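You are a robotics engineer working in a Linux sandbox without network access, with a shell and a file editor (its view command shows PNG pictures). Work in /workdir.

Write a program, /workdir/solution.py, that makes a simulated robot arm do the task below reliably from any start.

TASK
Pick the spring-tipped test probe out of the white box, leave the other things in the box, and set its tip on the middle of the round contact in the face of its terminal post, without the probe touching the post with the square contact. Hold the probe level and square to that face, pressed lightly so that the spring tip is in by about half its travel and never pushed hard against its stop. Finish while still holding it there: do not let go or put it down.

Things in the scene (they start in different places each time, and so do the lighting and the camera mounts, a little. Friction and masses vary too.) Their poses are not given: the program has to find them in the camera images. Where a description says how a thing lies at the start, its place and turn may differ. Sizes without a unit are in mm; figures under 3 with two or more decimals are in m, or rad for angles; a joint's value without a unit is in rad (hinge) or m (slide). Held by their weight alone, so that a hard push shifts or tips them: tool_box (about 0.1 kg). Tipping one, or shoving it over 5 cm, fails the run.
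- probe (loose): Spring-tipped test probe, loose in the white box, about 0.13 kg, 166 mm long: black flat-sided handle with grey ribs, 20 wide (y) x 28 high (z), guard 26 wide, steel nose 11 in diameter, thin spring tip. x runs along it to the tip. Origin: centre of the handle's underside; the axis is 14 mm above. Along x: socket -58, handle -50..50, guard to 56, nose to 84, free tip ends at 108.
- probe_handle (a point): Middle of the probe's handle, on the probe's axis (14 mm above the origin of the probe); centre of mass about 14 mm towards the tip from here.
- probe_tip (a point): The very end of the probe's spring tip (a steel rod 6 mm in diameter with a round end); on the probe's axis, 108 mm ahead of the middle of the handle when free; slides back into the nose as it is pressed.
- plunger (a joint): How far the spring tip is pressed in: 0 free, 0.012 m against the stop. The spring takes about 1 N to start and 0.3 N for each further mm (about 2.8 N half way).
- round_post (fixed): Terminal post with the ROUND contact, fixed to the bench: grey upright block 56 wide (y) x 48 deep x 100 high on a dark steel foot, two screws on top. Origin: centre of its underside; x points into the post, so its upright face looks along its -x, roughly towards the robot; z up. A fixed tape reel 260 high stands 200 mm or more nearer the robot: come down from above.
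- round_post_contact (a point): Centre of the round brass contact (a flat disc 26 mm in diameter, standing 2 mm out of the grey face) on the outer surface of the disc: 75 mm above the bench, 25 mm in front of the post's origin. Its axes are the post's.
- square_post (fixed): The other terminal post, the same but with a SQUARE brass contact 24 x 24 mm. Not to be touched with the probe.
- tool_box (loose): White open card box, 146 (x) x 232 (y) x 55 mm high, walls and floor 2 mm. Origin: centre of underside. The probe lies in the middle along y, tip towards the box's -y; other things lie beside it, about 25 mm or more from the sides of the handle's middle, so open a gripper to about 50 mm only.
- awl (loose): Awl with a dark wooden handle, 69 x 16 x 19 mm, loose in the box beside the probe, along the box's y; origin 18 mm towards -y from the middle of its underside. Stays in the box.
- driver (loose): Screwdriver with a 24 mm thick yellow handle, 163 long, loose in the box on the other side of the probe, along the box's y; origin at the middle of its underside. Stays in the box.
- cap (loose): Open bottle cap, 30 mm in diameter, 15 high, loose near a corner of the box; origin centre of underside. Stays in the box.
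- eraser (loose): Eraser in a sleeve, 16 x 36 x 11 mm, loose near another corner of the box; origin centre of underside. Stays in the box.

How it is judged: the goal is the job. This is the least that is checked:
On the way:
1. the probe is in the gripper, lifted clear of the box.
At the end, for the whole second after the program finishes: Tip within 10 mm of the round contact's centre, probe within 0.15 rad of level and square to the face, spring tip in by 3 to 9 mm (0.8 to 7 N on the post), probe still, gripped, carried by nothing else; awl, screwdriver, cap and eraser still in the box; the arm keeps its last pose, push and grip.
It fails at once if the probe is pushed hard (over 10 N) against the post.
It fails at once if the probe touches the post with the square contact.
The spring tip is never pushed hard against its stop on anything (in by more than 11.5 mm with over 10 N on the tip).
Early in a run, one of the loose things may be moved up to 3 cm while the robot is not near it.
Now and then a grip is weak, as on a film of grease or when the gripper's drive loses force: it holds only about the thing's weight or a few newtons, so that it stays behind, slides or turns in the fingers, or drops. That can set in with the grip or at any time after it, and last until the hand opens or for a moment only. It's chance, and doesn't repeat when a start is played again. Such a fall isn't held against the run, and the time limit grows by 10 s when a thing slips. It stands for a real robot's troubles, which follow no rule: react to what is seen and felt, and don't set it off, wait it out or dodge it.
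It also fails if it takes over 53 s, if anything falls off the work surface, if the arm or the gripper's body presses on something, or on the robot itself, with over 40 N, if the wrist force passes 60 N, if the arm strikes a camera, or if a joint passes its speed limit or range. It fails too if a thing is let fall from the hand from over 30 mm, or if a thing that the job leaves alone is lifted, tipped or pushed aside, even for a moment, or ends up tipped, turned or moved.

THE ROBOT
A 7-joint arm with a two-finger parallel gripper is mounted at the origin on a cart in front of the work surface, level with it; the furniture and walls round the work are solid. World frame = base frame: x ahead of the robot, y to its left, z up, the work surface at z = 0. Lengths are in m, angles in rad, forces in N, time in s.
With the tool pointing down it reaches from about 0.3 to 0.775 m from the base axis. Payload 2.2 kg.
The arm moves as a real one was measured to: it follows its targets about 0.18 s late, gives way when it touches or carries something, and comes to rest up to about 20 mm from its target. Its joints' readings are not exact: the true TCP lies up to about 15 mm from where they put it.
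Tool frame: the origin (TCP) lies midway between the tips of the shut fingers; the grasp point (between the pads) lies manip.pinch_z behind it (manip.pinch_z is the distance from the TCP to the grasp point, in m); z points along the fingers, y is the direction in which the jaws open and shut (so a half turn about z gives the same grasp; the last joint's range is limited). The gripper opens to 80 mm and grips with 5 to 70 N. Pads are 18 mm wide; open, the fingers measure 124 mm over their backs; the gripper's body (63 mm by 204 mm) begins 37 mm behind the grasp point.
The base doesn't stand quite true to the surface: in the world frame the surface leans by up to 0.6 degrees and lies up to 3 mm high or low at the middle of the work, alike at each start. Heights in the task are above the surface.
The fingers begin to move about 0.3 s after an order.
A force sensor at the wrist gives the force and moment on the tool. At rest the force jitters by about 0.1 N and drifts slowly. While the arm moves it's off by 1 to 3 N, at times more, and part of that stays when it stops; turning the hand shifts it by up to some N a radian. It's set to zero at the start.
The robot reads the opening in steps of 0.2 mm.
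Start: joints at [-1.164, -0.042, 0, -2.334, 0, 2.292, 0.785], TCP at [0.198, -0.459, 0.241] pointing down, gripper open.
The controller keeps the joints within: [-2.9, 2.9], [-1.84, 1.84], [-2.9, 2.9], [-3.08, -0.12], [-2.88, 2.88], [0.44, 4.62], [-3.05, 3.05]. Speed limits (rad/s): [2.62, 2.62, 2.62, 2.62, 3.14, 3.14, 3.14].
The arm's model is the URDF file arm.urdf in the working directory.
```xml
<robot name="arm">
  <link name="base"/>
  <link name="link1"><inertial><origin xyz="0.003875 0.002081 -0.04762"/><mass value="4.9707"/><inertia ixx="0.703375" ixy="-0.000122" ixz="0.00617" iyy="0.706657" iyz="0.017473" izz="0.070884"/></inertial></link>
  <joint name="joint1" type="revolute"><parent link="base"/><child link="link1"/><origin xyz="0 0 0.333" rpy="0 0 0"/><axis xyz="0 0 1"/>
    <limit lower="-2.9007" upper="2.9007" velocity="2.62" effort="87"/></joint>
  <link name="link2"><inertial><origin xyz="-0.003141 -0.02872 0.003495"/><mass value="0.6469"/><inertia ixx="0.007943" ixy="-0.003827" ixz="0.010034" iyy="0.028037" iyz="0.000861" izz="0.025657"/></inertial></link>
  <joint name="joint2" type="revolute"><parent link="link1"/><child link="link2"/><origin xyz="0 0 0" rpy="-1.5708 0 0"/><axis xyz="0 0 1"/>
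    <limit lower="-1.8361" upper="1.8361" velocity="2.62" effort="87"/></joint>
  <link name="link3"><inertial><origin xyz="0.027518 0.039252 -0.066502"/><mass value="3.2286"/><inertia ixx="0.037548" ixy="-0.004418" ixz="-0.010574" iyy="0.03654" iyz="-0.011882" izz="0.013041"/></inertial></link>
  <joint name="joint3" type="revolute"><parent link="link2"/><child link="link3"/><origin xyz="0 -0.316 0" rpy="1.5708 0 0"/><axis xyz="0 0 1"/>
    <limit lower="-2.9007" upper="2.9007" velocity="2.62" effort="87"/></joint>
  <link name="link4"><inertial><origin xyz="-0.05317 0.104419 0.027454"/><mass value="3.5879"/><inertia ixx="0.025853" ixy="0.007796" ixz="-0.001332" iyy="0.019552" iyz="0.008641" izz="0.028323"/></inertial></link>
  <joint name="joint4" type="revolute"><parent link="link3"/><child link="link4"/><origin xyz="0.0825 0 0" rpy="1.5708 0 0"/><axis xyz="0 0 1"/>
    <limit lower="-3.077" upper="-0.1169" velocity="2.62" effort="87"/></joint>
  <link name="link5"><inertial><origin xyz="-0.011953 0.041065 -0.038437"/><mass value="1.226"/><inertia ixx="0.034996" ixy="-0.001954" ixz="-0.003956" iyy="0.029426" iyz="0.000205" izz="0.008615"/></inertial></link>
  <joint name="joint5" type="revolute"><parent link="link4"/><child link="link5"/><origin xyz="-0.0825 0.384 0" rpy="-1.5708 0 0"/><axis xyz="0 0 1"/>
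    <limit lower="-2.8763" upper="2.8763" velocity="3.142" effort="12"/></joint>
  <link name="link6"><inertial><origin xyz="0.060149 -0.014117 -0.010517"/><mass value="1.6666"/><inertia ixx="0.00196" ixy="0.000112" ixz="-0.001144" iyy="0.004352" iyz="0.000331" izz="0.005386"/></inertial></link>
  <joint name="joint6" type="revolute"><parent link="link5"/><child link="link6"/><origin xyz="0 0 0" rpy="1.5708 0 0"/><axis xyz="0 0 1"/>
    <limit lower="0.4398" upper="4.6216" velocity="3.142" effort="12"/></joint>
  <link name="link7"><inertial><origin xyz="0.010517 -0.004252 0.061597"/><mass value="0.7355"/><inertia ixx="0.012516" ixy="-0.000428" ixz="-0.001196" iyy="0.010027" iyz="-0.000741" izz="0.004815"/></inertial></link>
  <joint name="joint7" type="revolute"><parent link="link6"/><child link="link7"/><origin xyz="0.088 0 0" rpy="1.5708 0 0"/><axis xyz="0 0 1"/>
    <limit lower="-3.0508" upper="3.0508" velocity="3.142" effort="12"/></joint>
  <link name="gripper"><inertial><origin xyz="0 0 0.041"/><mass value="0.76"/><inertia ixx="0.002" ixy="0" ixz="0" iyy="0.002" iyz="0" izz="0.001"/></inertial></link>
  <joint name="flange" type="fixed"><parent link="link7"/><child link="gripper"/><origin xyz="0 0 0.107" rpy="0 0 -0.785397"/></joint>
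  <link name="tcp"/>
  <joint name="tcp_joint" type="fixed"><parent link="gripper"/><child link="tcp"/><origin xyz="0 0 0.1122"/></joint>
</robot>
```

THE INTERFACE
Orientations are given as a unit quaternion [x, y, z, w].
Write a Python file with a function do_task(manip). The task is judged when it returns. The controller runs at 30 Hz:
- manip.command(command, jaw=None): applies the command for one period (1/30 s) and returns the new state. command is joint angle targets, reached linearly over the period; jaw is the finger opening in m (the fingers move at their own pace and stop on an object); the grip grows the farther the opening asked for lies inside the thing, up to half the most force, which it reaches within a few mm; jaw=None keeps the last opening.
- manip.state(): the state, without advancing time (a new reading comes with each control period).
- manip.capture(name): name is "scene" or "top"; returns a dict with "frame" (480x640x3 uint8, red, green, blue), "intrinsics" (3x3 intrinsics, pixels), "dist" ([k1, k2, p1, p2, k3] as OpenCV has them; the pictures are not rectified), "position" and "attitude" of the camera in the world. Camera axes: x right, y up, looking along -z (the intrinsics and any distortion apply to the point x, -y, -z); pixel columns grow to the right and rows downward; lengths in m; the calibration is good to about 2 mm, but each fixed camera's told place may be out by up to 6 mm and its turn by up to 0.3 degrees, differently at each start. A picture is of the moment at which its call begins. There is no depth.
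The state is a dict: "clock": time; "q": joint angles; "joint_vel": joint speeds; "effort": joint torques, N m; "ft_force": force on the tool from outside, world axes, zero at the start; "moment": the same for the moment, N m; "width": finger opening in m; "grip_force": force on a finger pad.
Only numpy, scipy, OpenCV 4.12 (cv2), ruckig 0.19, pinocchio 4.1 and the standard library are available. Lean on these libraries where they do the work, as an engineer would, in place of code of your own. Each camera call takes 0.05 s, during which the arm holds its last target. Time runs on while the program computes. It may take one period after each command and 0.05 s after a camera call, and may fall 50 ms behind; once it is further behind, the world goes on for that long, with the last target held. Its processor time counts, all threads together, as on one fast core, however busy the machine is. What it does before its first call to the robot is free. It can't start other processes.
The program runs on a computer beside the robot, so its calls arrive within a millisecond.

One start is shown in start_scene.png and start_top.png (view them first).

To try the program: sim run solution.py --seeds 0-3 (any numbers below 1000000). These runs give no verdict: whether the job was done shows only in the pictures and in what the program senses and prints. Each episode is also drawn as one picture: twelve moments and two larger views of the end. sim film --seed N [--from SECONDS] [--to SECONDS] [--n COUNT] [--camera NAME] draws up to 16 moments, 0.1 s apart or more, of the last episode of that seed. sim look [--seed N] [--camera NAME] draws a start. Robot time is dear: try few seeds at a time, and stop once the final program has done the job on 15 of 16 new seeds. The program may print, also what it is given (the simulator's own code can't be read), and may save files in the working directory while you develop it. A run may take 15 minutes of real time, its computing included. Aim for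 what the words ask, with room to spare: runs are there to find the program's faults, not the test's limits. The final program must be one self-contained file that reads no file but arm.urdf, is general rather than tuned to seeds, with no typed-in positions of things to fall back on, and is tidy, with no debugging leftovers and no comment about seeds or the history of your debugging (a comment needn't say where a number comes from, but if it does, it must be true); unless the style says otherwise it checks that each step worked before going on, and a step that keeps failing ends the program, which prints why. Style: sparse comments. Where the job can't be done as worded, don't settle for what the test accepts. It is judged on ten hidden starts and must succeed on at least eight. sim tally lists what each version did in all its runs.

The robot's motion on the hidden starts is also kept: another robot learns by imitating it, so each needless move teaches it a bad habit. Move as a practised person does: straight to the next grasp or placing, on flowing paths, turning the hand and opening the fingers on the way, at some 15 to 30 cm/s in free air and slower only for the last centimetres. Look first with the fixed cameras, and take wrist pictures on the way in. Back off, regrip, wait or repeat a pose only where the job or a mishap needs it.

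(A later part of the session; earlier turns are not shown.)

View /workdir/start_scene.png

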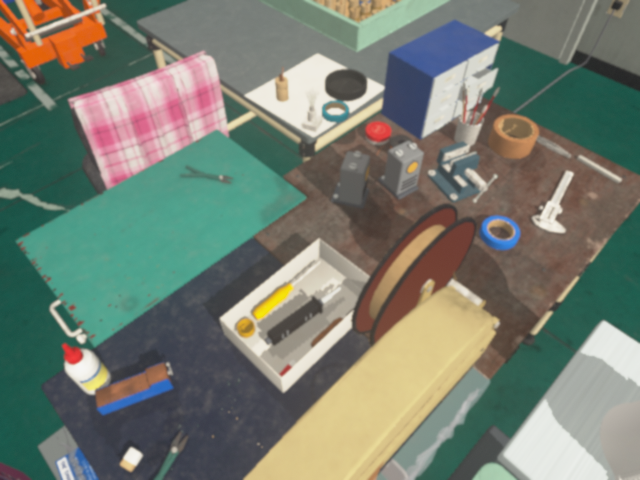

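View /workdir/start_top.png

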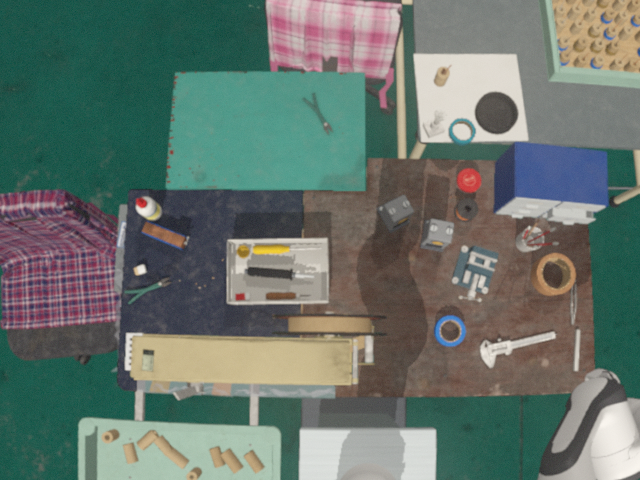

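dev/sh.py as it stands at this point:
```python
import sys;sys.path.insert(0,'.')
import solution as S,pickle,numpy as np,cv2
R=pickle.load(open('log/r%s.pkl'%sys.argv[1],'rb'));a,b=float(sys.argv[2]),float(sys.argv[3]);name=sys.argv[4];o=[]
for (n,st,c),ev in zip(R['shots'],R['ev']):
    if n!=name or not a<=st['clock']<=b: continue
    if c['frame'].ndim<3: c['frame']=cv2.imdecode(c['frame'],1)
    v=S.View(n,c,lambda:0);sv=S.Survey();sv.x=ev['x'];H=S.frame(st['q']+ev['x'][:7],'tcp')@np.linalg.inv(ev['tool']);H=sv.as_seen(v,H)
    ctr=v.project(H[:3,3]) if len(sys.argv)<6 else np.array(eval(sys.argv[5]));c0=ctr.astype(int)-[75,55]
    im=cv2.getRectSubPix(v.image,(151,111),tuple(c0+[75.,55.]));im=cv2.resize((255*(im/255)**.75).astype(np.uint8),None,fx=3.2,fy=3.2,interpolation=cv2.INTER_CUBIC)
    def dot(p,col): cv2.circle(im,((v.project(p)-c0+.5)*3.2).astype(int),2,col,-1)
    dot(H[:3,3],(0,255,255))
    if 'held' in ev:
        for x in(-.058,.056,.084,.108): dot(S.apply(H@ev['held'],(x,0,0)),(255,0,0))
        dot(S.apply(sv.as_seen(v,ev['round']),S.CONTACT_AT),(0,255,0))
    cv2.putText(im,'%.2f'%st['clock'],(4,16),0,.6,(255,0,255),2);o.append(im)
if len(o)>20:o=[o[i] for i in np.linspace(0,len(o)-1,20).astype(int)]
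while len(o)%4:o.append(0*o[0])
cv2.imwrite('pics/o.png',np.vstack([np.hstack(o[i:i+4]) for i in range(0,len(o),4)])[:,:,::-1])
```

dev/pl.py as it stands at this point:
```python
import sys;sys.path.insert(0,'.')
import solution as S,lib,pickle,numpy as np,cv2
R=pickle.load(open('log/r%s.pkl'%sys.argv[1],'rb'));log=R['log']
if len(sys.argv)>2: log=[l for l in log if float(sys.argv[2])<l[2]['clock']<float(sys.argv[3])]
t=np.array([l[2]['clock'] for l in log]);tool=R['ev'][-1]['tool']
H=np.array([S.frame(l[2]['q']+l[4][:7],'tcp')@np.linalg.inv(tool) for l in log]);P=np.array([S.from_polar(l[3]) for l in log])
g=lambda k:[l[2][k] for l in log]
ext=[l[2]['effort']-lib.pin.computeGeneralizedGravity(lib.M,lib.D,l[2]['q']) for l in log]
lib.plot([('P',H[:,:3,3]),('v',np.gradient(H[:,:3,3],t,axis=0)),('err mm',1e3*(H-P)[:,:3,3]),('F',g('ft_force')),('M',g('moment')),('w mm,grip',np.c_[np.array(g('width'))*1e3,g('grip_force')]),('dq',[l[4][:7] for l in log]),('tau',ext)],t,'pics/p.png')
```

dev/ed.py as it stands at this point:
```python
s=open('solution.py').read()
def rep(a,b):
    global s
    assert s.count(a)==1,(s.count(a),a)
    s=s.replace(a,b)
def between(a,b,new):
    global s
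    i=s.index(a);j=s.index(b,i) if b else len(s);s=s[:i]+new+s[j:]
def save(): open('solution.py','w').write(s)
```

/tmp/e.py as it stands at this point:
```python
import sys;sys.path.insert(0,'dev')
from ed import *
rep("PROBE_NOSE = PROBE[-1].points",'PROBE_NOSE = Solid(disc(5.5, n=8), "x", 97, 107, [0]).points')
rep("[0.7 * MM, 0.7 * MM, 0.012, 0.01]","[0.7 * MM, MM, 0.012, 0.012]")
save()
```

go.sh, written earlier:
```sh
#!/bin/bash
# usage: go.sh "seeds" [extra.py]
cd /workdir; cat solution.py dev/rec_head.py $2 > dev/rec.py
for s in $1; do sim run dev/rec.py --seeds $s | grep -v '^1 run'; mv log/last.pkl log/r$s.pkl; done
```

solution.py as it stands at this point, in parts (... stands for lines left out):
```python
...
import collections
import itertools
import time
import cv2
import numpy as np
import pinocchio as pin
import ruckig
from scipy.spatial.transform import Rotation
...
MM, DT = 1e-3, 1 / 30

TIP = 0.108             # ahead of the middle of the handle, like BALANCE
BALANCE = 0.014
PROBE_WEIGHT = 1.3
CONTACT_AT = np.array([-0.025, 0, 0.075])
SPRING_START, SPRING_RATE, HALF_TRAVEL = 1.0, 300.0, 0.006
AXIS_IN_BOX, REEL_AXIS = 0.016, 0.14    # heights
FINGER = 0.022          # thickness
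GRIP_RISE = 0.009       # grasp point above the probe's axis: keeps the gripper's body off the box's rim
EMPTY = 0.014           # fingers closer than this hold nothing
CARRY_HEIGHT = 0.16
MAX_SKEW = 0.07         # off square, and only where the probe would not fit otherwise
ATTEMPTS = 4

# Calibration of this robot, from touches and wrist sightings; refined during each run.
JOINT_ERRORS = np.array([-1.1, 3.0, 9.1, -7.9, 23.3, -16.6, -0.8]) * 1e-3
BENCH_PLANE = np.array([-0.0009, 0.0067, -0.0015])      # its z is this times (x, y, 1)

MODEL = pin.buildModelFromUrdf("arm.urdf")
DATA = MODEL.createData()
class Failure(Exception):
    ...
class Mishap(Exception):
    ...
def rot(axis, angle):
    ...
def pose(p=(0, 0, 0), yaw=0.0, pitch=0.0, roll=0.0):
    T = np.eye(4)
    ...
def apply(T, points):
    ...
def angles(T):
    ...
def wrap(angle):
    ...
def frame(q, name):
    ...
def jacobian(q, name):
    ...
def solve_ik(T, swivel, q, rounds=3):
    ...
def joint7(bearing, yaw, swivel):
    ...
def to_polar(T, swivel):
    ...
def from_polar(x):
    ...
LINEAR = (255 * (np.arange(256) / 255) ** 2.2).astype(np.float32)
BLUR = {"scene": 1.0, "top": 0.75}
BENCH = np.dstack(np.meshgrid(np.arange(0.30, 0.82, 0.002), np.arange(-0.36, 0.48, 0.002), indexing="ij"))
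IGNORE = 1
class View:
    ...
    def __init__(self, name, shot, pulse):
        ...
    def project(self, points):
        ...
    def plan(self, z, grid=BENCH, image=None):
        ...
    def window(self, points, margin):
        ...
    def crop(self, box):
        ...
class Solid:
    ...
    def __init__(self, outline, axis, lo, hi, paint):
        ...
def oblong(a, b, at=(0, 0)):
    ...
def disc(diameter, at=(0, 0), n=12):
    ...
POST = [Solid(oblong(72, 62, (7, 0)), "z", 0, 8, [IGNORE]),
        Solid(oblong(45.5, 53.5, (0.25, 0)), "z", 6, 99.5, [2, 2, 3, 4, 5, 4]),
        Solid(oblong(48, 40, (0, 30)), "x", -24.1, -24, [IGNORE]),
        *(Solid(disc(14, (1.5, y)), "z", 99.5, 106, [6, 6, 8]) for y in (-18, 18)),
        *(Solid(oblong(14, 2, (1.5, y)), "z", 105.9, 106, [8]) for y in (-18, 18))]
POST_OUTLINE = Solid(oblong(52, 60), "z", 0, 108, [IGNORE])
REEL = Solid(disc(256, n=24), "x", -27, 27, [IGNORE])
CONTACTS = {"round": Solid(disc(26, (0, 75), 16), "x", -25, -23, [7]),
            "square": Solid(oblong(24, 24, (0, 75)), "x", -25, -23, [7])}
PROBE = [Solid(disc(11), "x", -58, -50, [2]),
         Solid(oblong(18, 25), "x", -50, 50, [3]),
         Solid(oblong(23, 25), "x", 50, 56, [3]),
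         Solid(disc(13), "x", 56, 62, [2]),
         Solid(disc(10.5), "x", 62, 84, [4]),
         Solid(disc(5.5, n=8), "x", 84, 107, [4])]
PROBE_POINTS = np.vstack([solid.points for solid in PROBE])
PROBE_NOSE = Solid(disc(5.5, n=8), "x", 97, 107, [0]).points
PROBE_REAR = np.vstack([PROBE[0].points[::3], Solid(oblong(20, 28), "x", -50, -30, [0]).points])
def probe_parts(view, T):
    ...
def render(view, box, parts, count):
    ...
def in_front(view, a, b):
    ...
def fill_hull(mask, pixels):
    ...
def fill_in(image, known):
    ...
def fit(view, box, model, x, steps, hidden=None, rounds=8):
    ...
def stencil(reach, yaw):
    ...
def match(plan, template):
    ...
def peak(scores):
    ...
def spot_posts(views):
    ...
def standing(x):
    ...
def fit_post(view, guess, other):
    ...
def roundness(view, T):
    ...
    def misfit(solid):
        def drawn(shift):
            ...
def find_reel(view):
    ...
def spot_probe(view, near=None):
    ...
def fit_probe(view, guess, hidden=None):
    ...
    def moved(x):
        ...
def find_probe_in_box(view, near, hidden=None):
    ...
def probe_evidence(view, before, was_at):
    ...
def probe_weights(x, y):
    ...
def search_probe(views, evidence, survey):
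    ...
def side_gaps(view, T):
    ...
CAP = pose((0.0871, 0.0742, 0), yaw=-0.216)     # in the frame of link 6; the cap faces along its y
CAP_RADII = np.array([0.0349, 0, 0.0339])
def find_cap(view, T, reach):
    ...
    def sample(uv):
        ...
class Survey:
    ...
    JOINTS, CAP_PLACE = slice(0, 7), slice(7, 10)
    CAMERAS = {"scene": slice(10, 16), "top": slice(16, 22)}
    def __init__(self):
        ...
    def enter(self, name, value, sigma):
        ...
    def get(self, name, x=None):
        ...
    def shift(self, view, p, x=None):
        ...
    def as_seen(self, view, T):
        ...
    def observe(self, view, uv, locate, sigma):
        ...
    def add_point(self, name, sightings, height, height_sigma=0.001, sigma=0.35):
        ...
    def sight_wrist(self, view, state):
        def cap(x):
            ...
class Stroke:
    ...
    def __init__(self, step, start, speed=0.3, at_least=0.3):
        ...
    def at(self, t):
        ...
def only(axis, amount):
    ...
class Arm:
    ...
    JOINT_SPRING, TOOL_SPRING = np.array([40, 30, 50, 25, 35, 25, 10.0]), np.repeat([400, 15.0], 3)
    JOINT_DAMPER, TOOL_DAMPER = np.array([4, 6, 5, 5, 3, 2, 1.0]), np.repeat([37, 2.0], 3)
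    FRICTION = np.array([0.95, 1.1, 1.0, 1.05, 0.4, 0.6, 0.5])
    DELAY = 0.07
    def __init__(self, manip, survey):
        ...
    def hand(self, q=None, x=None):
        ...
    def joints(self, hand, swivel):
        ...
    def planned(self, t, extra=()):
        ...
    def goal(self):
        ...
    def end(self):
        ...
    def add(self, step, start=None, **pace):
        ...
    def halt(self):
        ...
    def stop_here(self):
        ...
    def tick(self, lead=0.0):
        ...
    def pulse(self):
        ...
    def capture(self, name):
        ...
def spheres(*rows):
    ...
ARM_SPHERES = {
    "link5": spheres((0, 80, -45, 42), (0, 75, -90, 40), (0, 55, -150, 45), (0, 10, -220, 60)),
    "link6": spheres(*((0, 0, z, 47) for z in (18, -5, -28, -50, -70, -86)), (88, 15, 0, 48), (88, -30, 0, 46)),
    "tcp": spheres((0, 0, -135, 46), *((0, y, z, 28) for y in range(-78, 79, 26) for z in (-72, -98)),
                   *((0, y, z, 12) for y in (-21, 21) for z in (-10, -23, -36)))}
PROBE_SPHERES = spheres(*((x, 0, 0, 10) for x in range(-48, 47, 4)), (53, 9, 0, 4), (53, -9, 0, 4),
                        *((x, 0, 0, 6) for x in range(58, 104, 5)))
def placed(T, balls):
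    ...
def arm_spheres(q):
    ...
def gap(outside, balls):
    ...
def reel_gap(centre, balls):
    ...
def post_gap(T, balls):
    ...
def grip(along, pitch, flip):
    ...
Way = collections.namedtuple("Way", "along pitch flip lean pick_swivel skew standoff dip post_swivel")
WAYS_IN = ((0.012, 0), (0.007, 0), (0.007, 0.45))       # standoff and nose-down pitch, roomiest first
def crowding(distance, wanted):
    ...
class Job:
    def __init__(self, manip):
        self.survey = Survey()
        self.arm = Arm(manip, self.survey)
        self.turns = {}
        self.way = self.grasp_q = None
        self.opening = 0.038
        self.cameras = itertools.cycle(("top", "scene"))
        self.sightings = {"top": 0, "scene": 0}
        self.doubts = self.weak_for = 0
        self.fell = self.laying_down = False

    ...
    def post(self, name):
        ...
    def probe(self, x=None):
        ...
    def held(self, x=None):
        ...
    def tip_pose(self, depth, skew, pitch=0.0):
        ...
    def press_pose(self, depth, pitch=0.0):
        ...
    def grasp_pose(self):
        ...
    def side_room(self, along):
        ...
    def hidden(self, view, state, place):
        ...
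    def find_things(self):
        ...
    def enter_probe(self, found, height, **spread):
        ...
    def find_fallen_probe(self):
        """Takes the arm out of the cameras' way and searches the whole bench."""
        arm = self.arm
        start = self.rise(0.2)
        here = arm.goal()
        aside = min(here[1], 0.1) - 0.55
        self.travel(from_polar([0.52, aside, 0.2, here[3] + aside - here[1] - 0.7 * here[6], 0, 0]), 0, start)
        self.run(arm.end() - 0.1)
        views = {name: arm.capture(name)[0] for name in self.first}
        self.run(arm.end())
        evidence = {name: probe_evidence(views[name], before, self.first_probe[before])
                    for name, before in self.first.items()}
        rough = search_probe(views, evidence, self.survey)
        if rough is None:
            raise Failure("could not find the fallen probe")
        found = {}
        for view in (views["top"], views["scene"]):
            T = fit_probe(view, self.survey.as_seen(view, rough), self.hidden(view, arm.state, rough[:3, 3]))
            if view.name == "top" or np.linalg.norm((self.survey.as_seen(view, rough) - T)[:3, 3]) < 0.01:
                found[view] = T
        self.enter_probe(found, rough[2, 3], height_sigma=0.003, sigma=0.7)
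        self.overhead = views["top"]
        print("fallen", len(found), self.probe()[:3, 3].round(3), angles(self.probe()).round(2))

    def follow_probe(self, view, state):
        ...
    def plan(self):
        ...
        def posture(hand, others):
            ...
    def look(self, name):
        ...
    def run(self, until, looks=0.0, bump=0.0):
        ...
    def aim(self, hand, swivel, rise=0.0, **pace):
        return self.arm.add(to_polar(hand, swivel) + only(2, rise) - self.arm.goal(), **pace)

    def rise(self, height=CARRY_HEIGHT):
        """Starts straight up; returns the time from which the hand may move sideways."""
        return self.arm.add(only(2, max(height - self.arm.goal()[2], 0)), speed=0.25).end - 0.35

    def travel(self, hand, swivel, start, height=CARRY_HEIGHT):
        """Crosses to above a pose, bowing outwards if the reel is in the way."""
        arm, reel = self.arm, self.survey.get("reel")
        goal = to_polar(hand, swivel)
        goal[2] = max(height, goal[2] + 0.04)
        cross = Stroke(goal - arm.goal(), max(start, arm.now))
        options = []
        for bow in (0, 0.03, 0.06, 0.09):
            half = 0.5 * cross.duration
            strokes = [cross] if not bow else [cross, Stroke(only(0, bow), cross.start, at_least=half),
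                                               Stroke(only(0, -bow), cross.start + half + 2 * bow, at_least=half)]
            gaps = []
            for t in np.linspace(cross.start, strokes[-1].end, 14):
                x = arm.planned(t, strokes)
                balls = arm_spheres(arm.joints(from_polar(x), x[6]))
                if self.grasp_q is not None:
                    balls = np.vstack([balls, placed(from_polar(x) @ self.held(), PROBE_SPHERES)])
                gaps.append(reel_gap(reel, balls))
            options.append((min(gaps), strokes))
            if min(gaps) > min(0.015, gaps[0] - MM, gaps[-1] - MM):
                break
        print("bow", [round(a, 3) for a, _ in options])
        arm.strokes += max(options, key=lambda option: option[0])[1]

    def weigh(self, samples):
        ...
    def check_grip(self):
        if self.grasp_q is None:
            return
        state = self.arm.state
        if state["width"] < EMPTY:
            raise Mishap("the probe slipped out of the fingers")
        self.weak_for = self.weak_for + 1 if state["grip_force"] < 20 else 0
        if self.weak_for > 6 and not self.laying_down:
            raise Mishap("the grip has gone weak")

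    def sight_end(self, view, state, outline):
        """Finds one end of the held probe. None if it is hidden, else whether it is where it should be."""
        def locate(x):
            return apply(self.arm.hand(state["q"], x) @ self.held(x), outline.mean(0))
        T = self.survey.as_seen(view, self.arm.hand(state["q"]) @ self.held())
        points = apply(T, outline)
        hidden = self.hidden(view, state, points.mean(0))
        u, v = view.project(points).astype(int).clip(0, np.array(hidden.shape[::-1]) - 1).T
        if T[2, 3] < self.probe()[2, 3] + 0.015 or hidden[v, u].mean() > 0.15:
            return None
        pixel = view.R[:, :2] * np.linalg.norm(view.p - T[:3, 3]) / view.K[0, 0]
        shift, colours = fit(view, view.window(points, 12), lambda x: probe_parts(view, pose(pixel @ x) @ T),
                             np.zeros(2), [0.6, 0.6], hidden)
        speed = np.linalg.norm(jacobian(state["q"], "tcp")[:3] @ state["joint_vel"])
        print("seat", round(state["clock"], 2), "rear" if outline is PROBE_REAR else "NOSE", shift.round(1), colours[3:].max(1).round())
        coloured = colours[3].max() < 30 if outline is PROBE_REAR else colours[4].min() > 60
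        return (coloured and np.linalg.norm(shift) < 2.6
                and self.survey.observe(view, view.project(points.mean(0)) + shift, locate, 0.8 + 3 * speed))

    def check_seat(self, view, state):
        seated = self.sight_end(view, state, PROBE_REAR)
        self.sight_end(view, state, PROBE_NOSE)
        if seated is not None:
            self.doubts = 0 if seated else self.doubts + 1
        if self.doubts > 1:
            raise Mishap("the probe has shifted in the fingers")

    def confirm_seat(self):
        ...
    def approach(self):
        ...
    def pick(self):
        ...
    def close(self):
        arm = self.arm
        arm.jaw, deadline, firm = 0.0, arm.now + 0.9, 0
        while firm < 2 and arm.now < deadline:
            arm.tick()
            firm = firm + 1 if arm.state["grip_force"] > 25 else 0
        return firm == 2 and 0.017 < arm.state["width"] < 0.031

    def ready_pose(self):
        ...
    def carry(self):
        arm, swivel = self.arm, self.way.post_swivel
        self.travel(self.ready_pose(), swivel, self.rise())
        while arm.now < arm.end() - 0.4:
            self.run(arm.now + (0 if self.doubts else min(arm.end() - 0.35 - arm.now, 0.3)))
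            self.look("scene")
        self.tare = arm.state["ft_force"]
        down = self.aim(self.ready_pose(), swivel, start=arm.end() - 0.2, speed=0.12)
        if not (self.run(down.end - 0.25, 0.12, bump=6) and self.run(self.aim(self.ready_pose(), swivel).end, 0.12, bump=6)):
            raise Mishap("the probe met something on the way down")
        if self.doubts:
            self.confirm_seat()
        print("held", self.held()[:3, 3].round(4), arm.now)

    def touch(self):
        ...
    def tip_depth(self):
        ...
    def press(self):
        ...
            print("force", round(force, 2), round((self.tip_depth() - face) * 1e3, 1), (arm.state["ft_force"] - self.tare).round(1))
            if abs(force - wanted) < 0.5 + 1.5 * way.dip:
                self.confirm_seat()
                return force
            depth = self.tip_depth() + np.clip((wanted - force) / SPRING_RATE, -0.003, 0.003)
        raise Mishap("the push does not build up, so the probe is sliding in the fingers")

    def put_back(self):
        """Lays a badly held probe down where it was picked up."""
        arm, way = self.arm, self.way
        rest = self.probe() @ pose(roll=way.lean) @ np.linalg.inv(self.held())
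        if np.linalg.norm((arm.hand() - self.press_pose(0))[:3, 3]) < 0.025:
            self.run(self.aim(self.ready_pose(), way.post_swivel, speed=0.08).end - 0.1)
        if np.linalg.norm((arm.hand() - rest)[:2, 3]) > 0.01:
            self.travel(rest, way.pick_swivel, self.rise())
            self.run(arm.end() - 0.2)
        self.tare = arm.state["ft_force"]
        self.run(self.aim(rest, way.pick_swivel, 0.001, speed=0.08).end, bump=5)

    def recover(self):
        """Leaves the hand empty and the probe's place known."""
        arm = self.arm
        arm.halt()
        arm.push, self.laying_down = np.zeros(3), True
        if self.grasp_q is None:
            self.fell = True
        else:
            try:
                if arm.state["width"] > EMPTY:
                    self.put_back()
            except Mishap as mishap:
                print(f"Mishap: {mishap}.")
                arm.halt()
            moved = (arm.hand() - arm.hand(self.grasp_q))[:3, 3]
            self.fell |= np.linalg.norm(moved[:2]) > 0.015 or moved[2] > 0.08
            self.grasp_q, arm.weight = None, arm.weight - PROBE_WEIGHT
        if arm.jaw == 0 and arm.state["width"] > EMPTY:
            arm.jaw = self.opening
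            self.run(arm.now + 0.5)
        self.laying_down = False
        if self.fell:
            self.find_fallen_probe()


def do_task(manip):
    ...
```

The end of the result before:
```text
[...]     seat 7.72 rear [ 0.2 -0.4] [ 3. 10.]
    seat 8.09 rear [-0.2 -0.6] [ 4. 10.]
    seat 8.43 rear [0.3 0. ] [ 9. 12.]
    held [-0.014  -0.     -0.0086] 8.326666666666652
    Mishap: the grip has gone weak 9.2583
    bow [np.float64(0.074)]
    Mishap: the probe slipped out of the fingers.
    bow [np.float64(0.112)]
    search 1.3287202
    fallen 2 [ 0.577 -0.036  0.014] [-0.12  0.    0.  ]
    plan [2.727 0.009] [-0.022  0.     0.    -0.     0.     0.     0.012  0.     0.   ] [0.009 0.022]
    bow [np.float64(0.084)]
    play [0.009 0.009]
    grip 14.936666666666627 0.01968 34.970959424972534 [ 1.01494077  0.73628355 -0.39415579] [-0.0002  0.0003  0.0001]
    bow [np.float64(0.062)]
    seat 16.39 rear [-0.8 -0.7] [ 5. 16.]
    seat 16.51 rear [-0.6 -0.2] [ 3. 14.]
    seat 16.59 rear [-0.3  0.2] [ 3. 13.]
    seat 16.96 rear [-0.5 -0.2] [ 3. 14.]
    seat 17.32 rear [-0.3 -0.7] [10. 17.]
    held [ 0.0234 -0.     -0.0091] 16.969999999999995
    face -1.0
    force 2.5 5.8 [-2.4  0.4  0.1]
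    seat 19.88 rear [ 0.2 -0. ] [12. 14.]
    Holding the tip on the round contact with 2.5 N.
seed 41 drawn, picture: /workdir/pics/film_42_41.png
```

```bash
cd /workdir && python3 dev/sh.py 44 9 20.5 scene; python3 dev/pl.py 44 4.5 18
```

View /workdir/pics/o.png

View /workdir/pics/p.png

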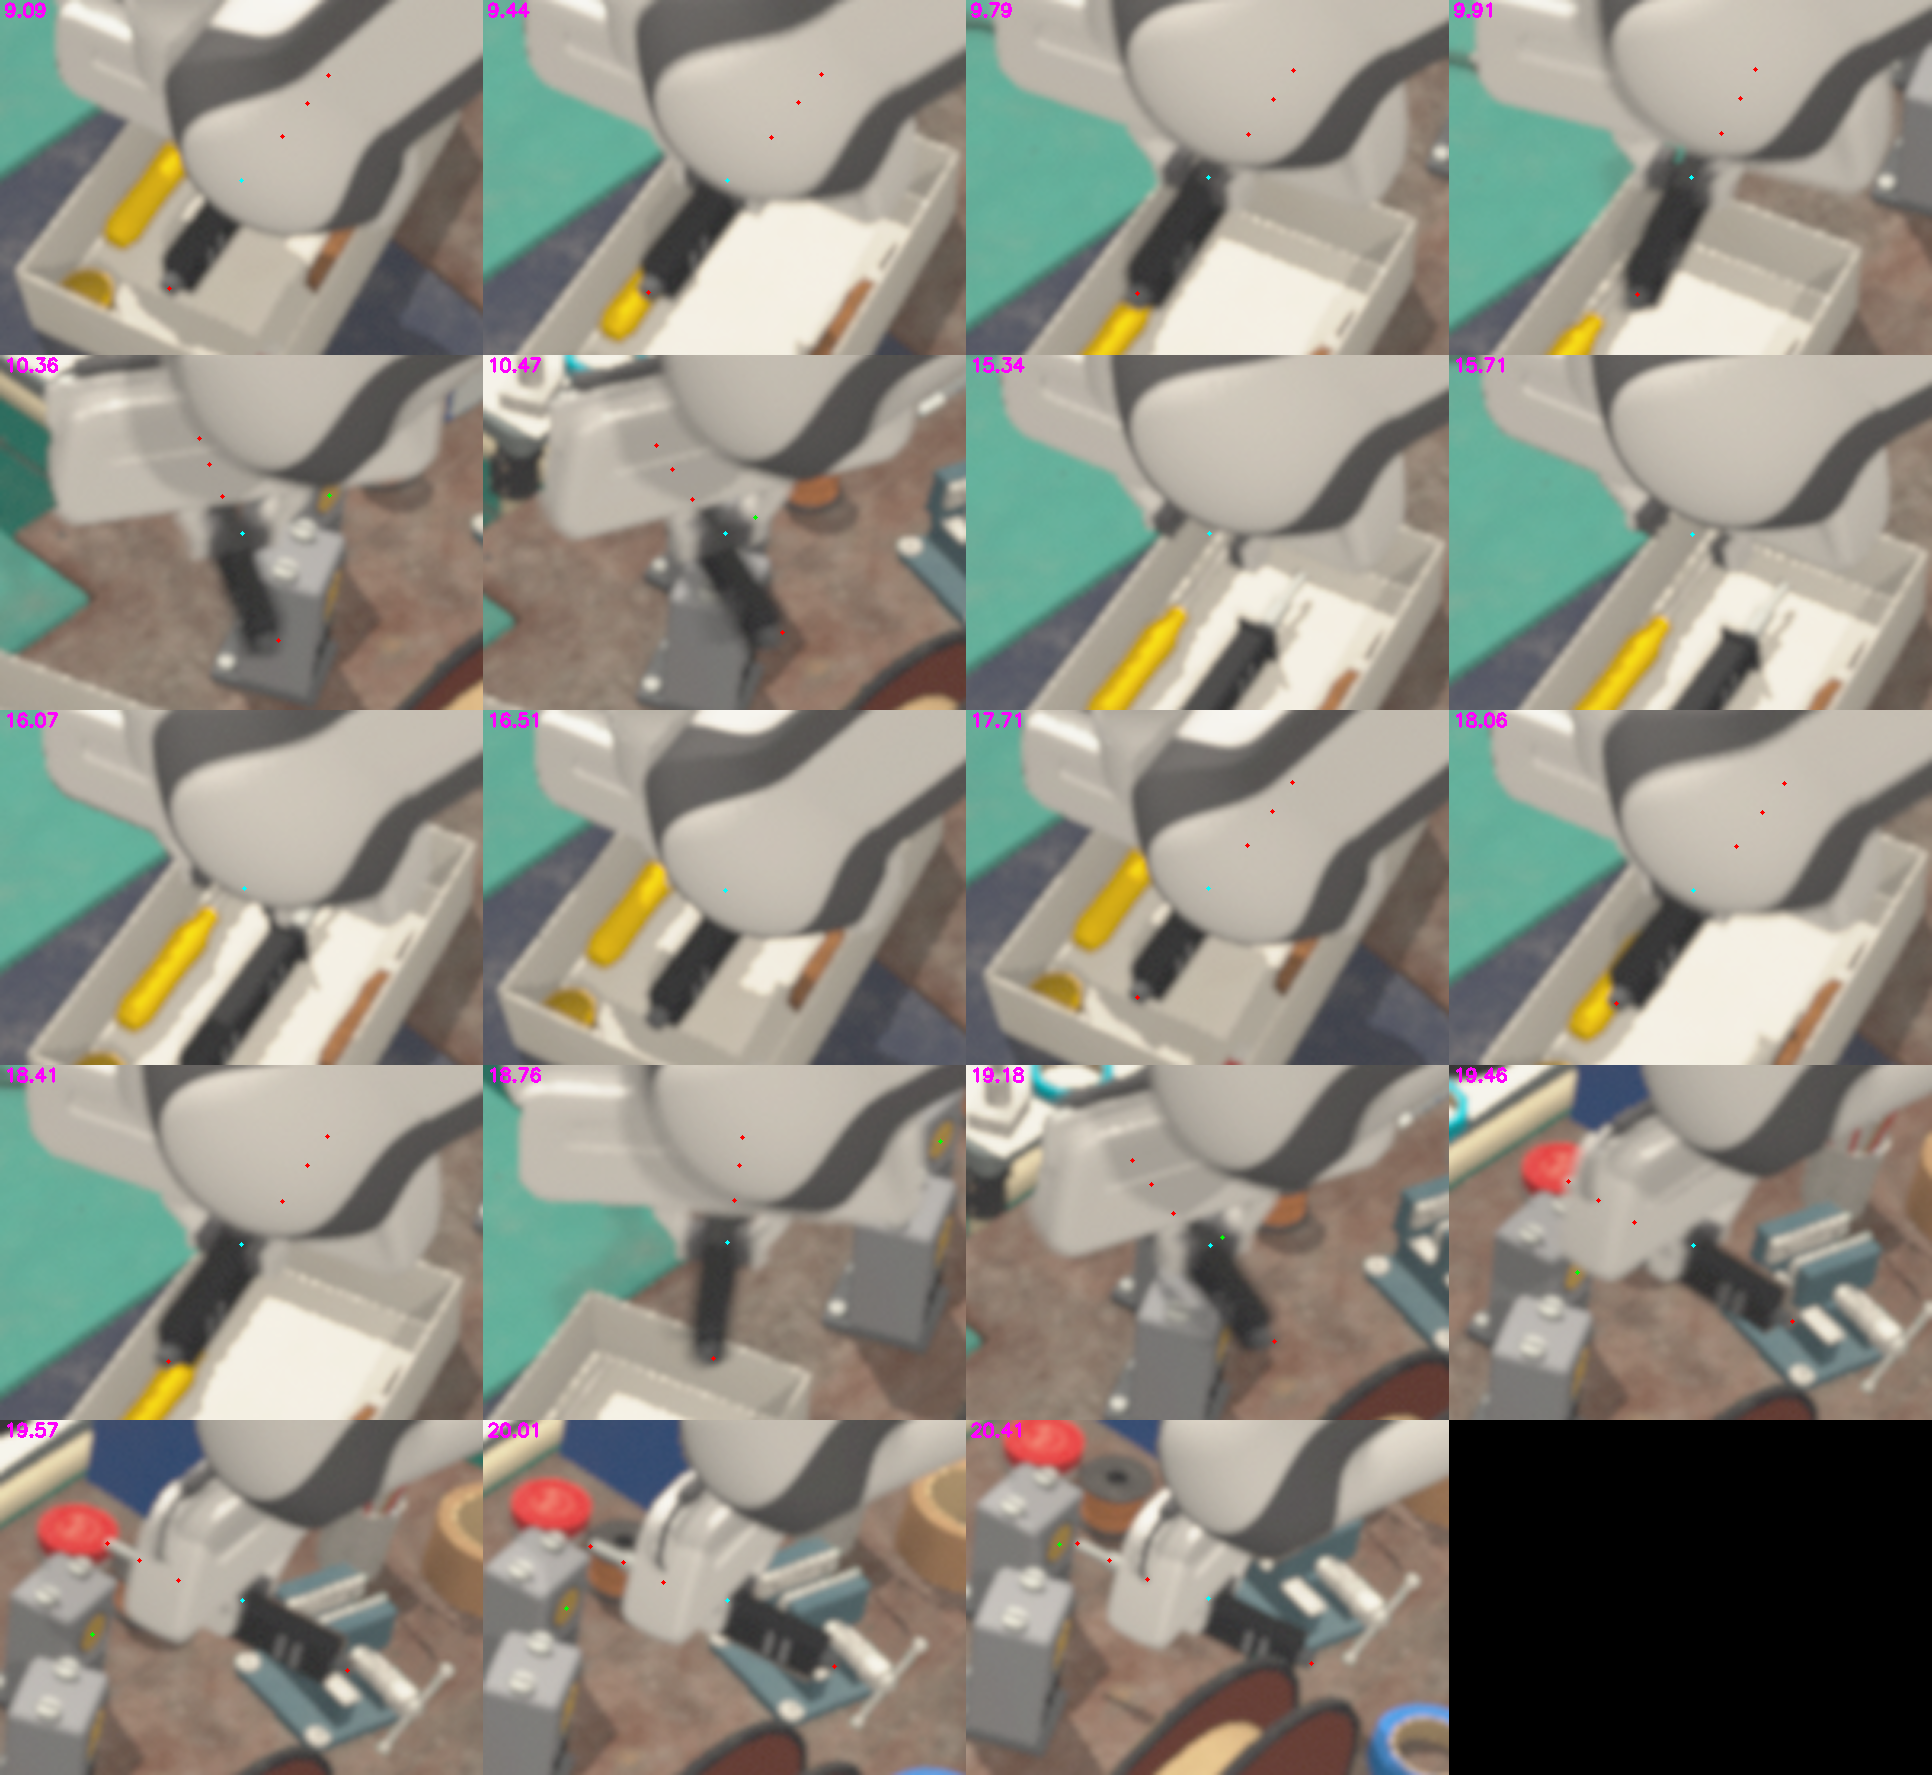

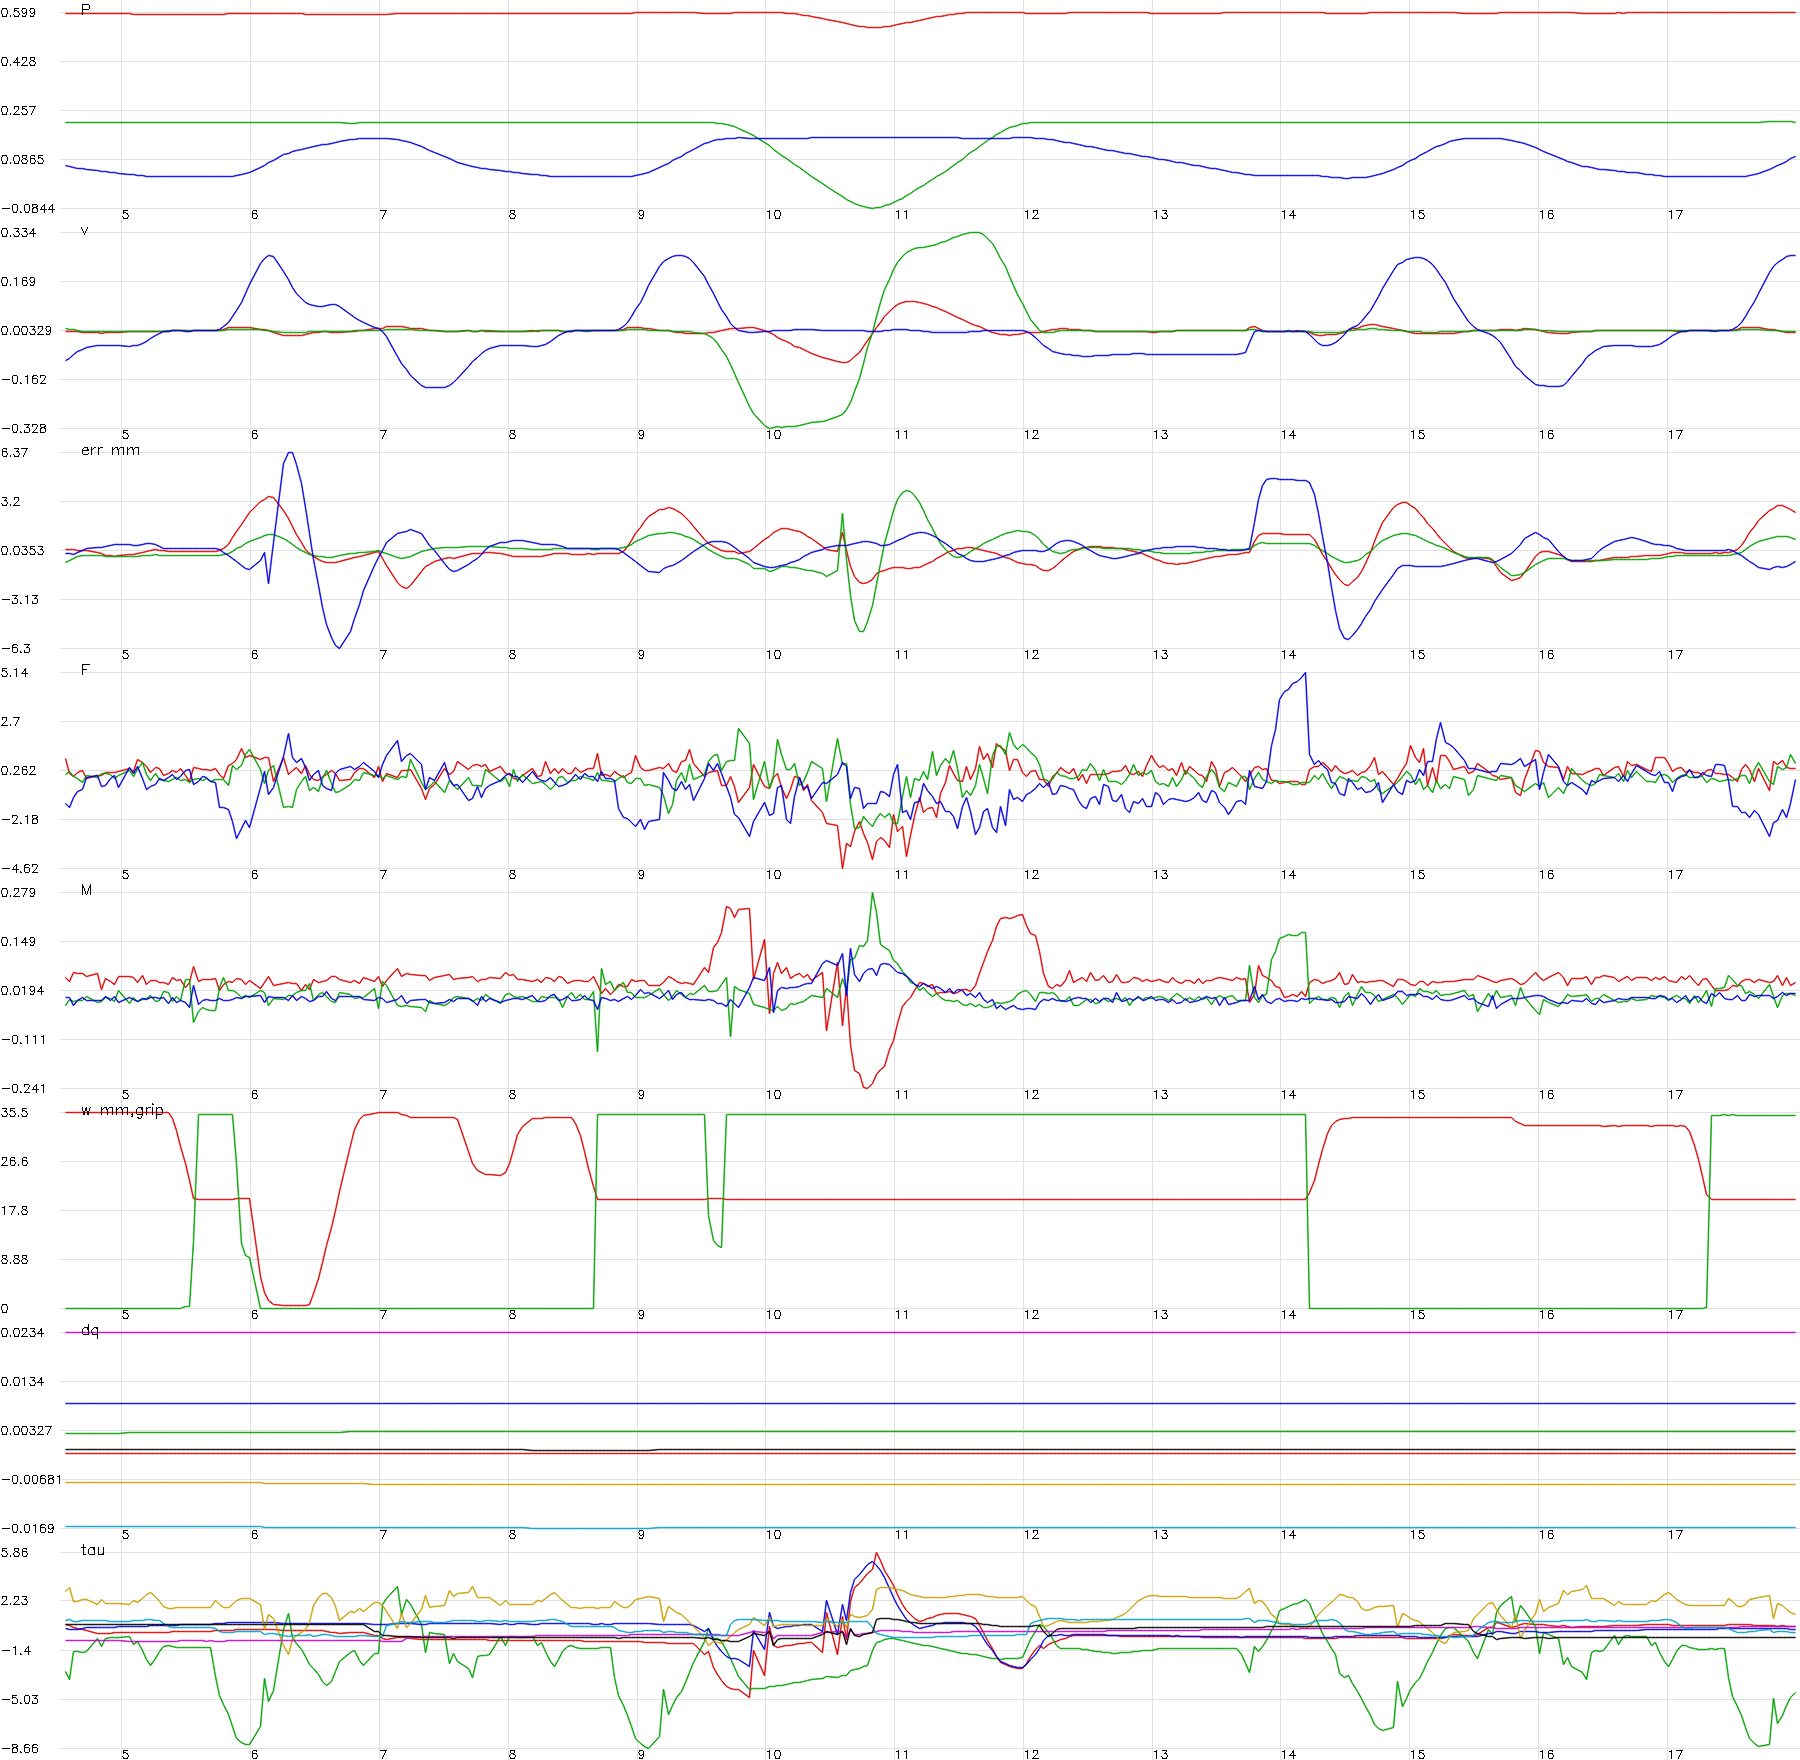

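```bash
cd /workdir && cat > /tmp/e.py <<'E'
import sys,re;sys.path.insert(0,'dev')
from ed import *
rep("ATTEMPTS = 4","ATTEMPTS = 5")
rep("CARRY_HEIGHT = 0.16\n","TRAVEL_HEIGHT, CARRY_HEIGHT = 0.16, 0.18\n")
rep("FINGER = 0.022 ","FINGER = 0.022 ")
rep("EMPTY = 0.014           # fingers closer than this hold nothing\n","EMPTY = 0.014           # fingers closer than this hold nothing\nFIRM = 22.0             # least force of a sound grip\n")
rep('''        self.weak_for = self.weak_for + 1 if state["grip_force"] < 20 else 0
        if self.weak_for > 6 and not self.laying_down:
            raise Mishap("the grip has gone weak")''','''        if state["grip_force"] < FIRM and not self.laying_down:
            raise Mishap("the grip went weak")''')
rep("self.doubts = self.weak_for = 0","self.doubts = 0")
rep('arm.state["grip_force"] > 25 else 0','arm.state["grip_force"] > FIRM else 0')
rep('''        return (coloured and np.linalg.norm(shift) < 2.6
                and self.survey.observe(view, view.project(points.mean(0)) + shift, locate, 0.8 + 3 * speed))''','''        return (coloured and np.linalg.norm(shift) < 2.1 + blur
                and self.survey.observe(view, view.project(points.mean(0)) + shift, locate, 0.8 + blur))''')
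rep('''        speed = np.linalg.norm(jacobian(state["q"], "tcp")[:3] @ state["joint_vel"])
        print("seat"''','''        blur = 5 * np.linalg.norm(jacobian(state["q"], "tcp")[:3] @ state["joint_vel"])
        print("seat"''')
between("    def rise(","    def travel(",'''    def height(self):
        return TRAVEL_HEIGHT if self.grasp_q is None else CARRY_HEIGHT

    def rise(self):
        """Starts straight up; returns the time from which the hand may move sideways."""
        return self.arm.add(only(2, max(self.height() - self.arm.goal()[2], 0)), speed=0.25).end - 0.38

''')
rep("def travel(self, hand, swivel, start, height=CARRY_HEIGHT):","def travel(self, hand, swivel, start):")
rep("goal[2] = max(height, goal[2] + 0.04)","goal[2] = max(self.height(), goal[2] + 0.04)")
rep("start = self.rise(0.2)","start = self.rise()")
rep("start=arm.end() - 0.2, speed=0.12)","start=arm.end() - 0.25, speed=0.15)")
between("    def put_back(","    def recover(",'''    def put_back(self):
        """Lays a badly held probe down where it was picked up, pressing enough to turn it level."""
        arm, way = self.arm, self.way
        rest = self.probe() @ pose(roll=way.lean) @ np.linalg.inv(self.held())
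        if np.linalg.norm((arm.hand() - self.press_pose(0))[:3, 3]) < 0.025:
            self.run(self.aim(self.ready_pose(), way.post_swivel, speed=0.08).end - 0.1)
        if np.linalg.norm((arm.hand() - rest)[:2, 3]) > 0.01:
            self.travel(rest, way.pick_swivel, self.rise())
            self.run(arm.end() - 0.2)
        self.tare = arm.state["ft_force"]
        if arm.goal()[2] > rest[2, 3] + 0.06:
            down = self.aim(rest, way.pick_swivel, 0.04, speed=0.15)
            if not self.run(down.end - 0.25, bump=6.5):
                return
        self.run(self.aim(rest, way.pick_swivel, 0.002, speed=0.06).end, bump=6.5)

''')
save()
E
python3 /tmp/e.py; dev/go.sh 45 dev/x_d.py; dev/go.sh 46 dev/x_a.py;  dev/go.sh "32 24"
```

```text
seed 45: ran (19.69 s, 0.92 s of it while the program computed)
  peaks (forces smoothed over 0.04 s; joint_speed as a share of its limit): {'wrist_N': 3.14, 'joint_speed': 0.48}
  printed:
    plan [0.   0.02] [ 0.014  0.     0.    -0.     0.     0.     0.012  0.     0.   ] [0.027 0.02 ]
    bow [np.float64(0.054)]
    recheck [-0.2  0.2  0. ] 0.0
    play [0.0065 0.009 ]
    grip 5.276666666666659 0.01968 34.9938029050827 [0.18597607 0.06040181 1.40545766] [-0.0003  0.0003  0.0001]
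    bow [np.float64(0.05)]
    seat 6.15 rear [0. 0.] [ 8. 54.]
    seat 6.5 rear [ 0.  -0.1] [ 4. 27.]
    seat 6.85 rear [-0.1 -0. ] [ 4. 18.]
    Mishap: the grip went weak 7.1333
    bow [np.float64(0.055)]
    Mishap: the probe slipped out of the fingers.
    bow [np.float64(0.059)]
    search 1.1856039
    fallen 2 [0.544 0.036 0.011] [-0.09  0.    0.  ]
    plan [3.952 0.006] [-0.01   0.12   0.    -0.    -0.3    0.     0.012  0.     0.   ] [0.006 0.029]
    bow [np.float64(0.09)]
    play [0.009 0.009]
    grip 12.586666666666641 0.0276 34.970526695251465 [-0.72621465 -0.4022752   0.28722803] [-0.0001 -0.      0.    ]
    bow [np.float64(0.054)]
    seat 14.51 rear [0.6 0.6] [ 3. 11.]
    seat 15.01 rear [ 0.6 -0.1] [ 3. 10.]
    seat 15.28 rear [0.3 0.2] [ 3. 14.]
    held [ 0.0108  0.     -0.0099] 15.386666666666633
    face -2.0
    force 2.6 5.7 [-2.4  0.8 -0.1]
    Holding the tip on the round contact with 2.6 N.
seed 45 drawn, picture: /workdir/pics/film_43_45.png
seed 46: ran (40.29 s, 1.82 s of it while the program computed)
  peaks (forces smoothed over 0.04 s; joint_speed as a share of its limit): {'wrist_N': 18.2, 'joint_speed': 0.67}
  printed:
    plan [0.    0.017] [ 0.014  0.     0.    -0.     0.     0.     0.012  0.     0.   ] [0.042 0.017]
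    bow [np.float64(0.083)]
    recheck [ 0.4 -1.2 -0. ] 0.002
    play [0.0065 0.0085]
    grip 4.99333333333333 0.01968 34.96168613433838 [-0.52719539 -0.2545128  -0.47236507] [ 0.0002 -0.0006  0.    ]
    bow [np.float64(0.056)]
    seat 6.15 rear [ 0.1 -1.1] [13. 32.]
    seat 6.5 rear [ 0.1 -0.6] [12. 30.]
    seat 6.85 rear [-0.1 -0.2] [ 8. 22.]
    seat 7.2 rear [-0.3 -0.6] [ 6. 18.]
    seat 7.32 rear [-0.  -0.7] [ 6. 18.]
    Mishap: the grip went weak 7.4
    bow [np.float64(0.056)]
    Mishap: the probe slipped out of the fingers.
    bow [np.float64(0.093)]
    search 0.8447809
    fallen 2 [ 0.397 -0.243  0.012] [ 0.06 -0.    0.  ]
    plan [0.    0.017] [0.014 0.    0.    0.    0.    0.    0.012 0.    0.   ] [0.07  0.017]
    bow [np.float64(0.125)]
    play [0.009 0.009]
    Mishap: the fingers did not close firmly on the handle 14.9667
    bow [np.float64(0.116)]
    search 1.1929502
    fallen 2 [ 0.487 -0.153  0.022] [ 0.33  0.1  -0.  ]
    plan [0.    0.017] [0.014 0.    0.    0.    0.    0.    0.012 0.    0.   ] [0.017 0.017]
    bow [np.float64(0.069)]
    play [0.009 0.009]
    Mishap: the fingers did not close firmly on the handle 23.1833
    bow [np.float64(0.061)]
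    search 0.9187248
    fallen 1 [ 0.486 -0.149  0.035] [0.3 0.2 0. ]
    plan [0.    0.017] [0.014 0.    0.    0.    0.    0.    0.012 0.    0.   ] [0.03  0.017]
    bow [np.float64(0.072)]
    play [0.009 0.009]
    Mishap: the fingers did not close firmly on the handle 31.0167
    bow [np.float64(0.065)]
    search 0.9100726
    fallen 1 [ 0.486 -0.148  0.035] [0.3 0.2 0. ]
    plan [0.    0.017] [0.014 0.    0.    0.    0.    0.    0.012 0.    0.   ] [0.03  0.017]
    bow [np.float64(0.072)]
    play [0.009 0.009]
    Mishap: the fingers did not close firmly on the handle 38.9333
    Stopped: 5 attempts failed
seed 46 drawn, picture: /workdir/pics/film_44_46.png
seed 32: ran (13.64 s, 0.53 s of it while the program computed)
  peaks (forces smoothed over 0.04 s; joint_speed as a share of its limit): {'wrist_N': 3.19, 'joint_speed': 0.71}
  printed:
    plan [1.6494e+01 6.0000e-03] [ 0.036  0.12   0.    -0.     0.    -0.035  0.007  0.45  -0.3  ] [0.043 0.006]
    bow [np.float64(0.075)]
    recheck [-0.5  0.3  0. ] -0.005
    play [0.008 0.009]
    grip 5.043333333333332 0.01968 34.769938588142395 [-0.29724773  1.11354834  1.78510172] [-0.0004  0.0014  0.0002]
    bow [np.float64(0.002)]
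    seat 5.92 rear [1.5 2.6] [ 4. 51.]
    seat 6.04 rear [1.5 2.5] [ 6. 48.]
    seat 6.49 rear [-0.3  1.9] [ 5. 20.]
    seat 6.84 rear [-1.7  2.1] [ 4. 19.]
    seat 7.29 rear [-0.9  1.8] [4. 9.]
    held [-0.033  -0.     -0.0169] 7.976666666666658
    face -2.5
    force 1.15 7.0 [-0.6  1.   1.2]
    force 3.3 8.7 [-3.3  0.7  1.5]
    Holding the tip on the round contact with 3.3 N.
seed 32 drawn, picture: /workdir/pics/film_45_32.png
seed 24: ran (12.74 s, 0.62 s of it while the program computed)
  peaks (forces smoothed over 0.04 s; joint_speed as a share of its limit): {'wrist_N': 3.2, 'joint_speed': 0.72}
  printed:
    plan [1.4725e+01 4.0000e-03] [ 0.002  0.     0.    -0.    -0.9    0.07   0.007  0.     0.6  ] [0.007 0.004]
    bow [np.float64(0.016)]
    recheck [-0.4  0.   0. ] 0.021
    play [0.0075 0.008 ]
    grip 5.343333333333326 0.01968 34.993277192115784 [ 0.03830318  0.2128875  -0.16837422] [-0.      0.0002  0.0001]
    bow [np.float64(-0.005), np.float64(0.0), np.float64(0.005)]
    seat 7.03 rear [-0.   0.2] [ 3. 12.]
    seat 7.38 rear [0.3 0.1] [ 2. 15.]
    seat 7.72 rear [ 0.1 -0.2] [ 2. 11.]
    seat 8.34 NOSE [ 1.  -0.2] [ 79. 144.]
    seat 8.71 NOSE [ 0.5 -0.2] [ 76. 141.]
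    seat 9.07 NOSE [0.8 0.4] [ 68. 151.]
    seat 9.38 NOSE [0.4 0.3] [ 66. 150.]
    held [-0.0025  0.     -0.0088] 8.876666666666651
    face -0.8
    force 2.66 5.7 [-2.7  0.5  0.1]
    seat 11.39 NOSE [3.1 2. ] [ 53. 131.]
    Holding the tip on the round contact with 2.7 N.
seed 24 drawn, picture: /workdir/pics/film_46_24.png
```

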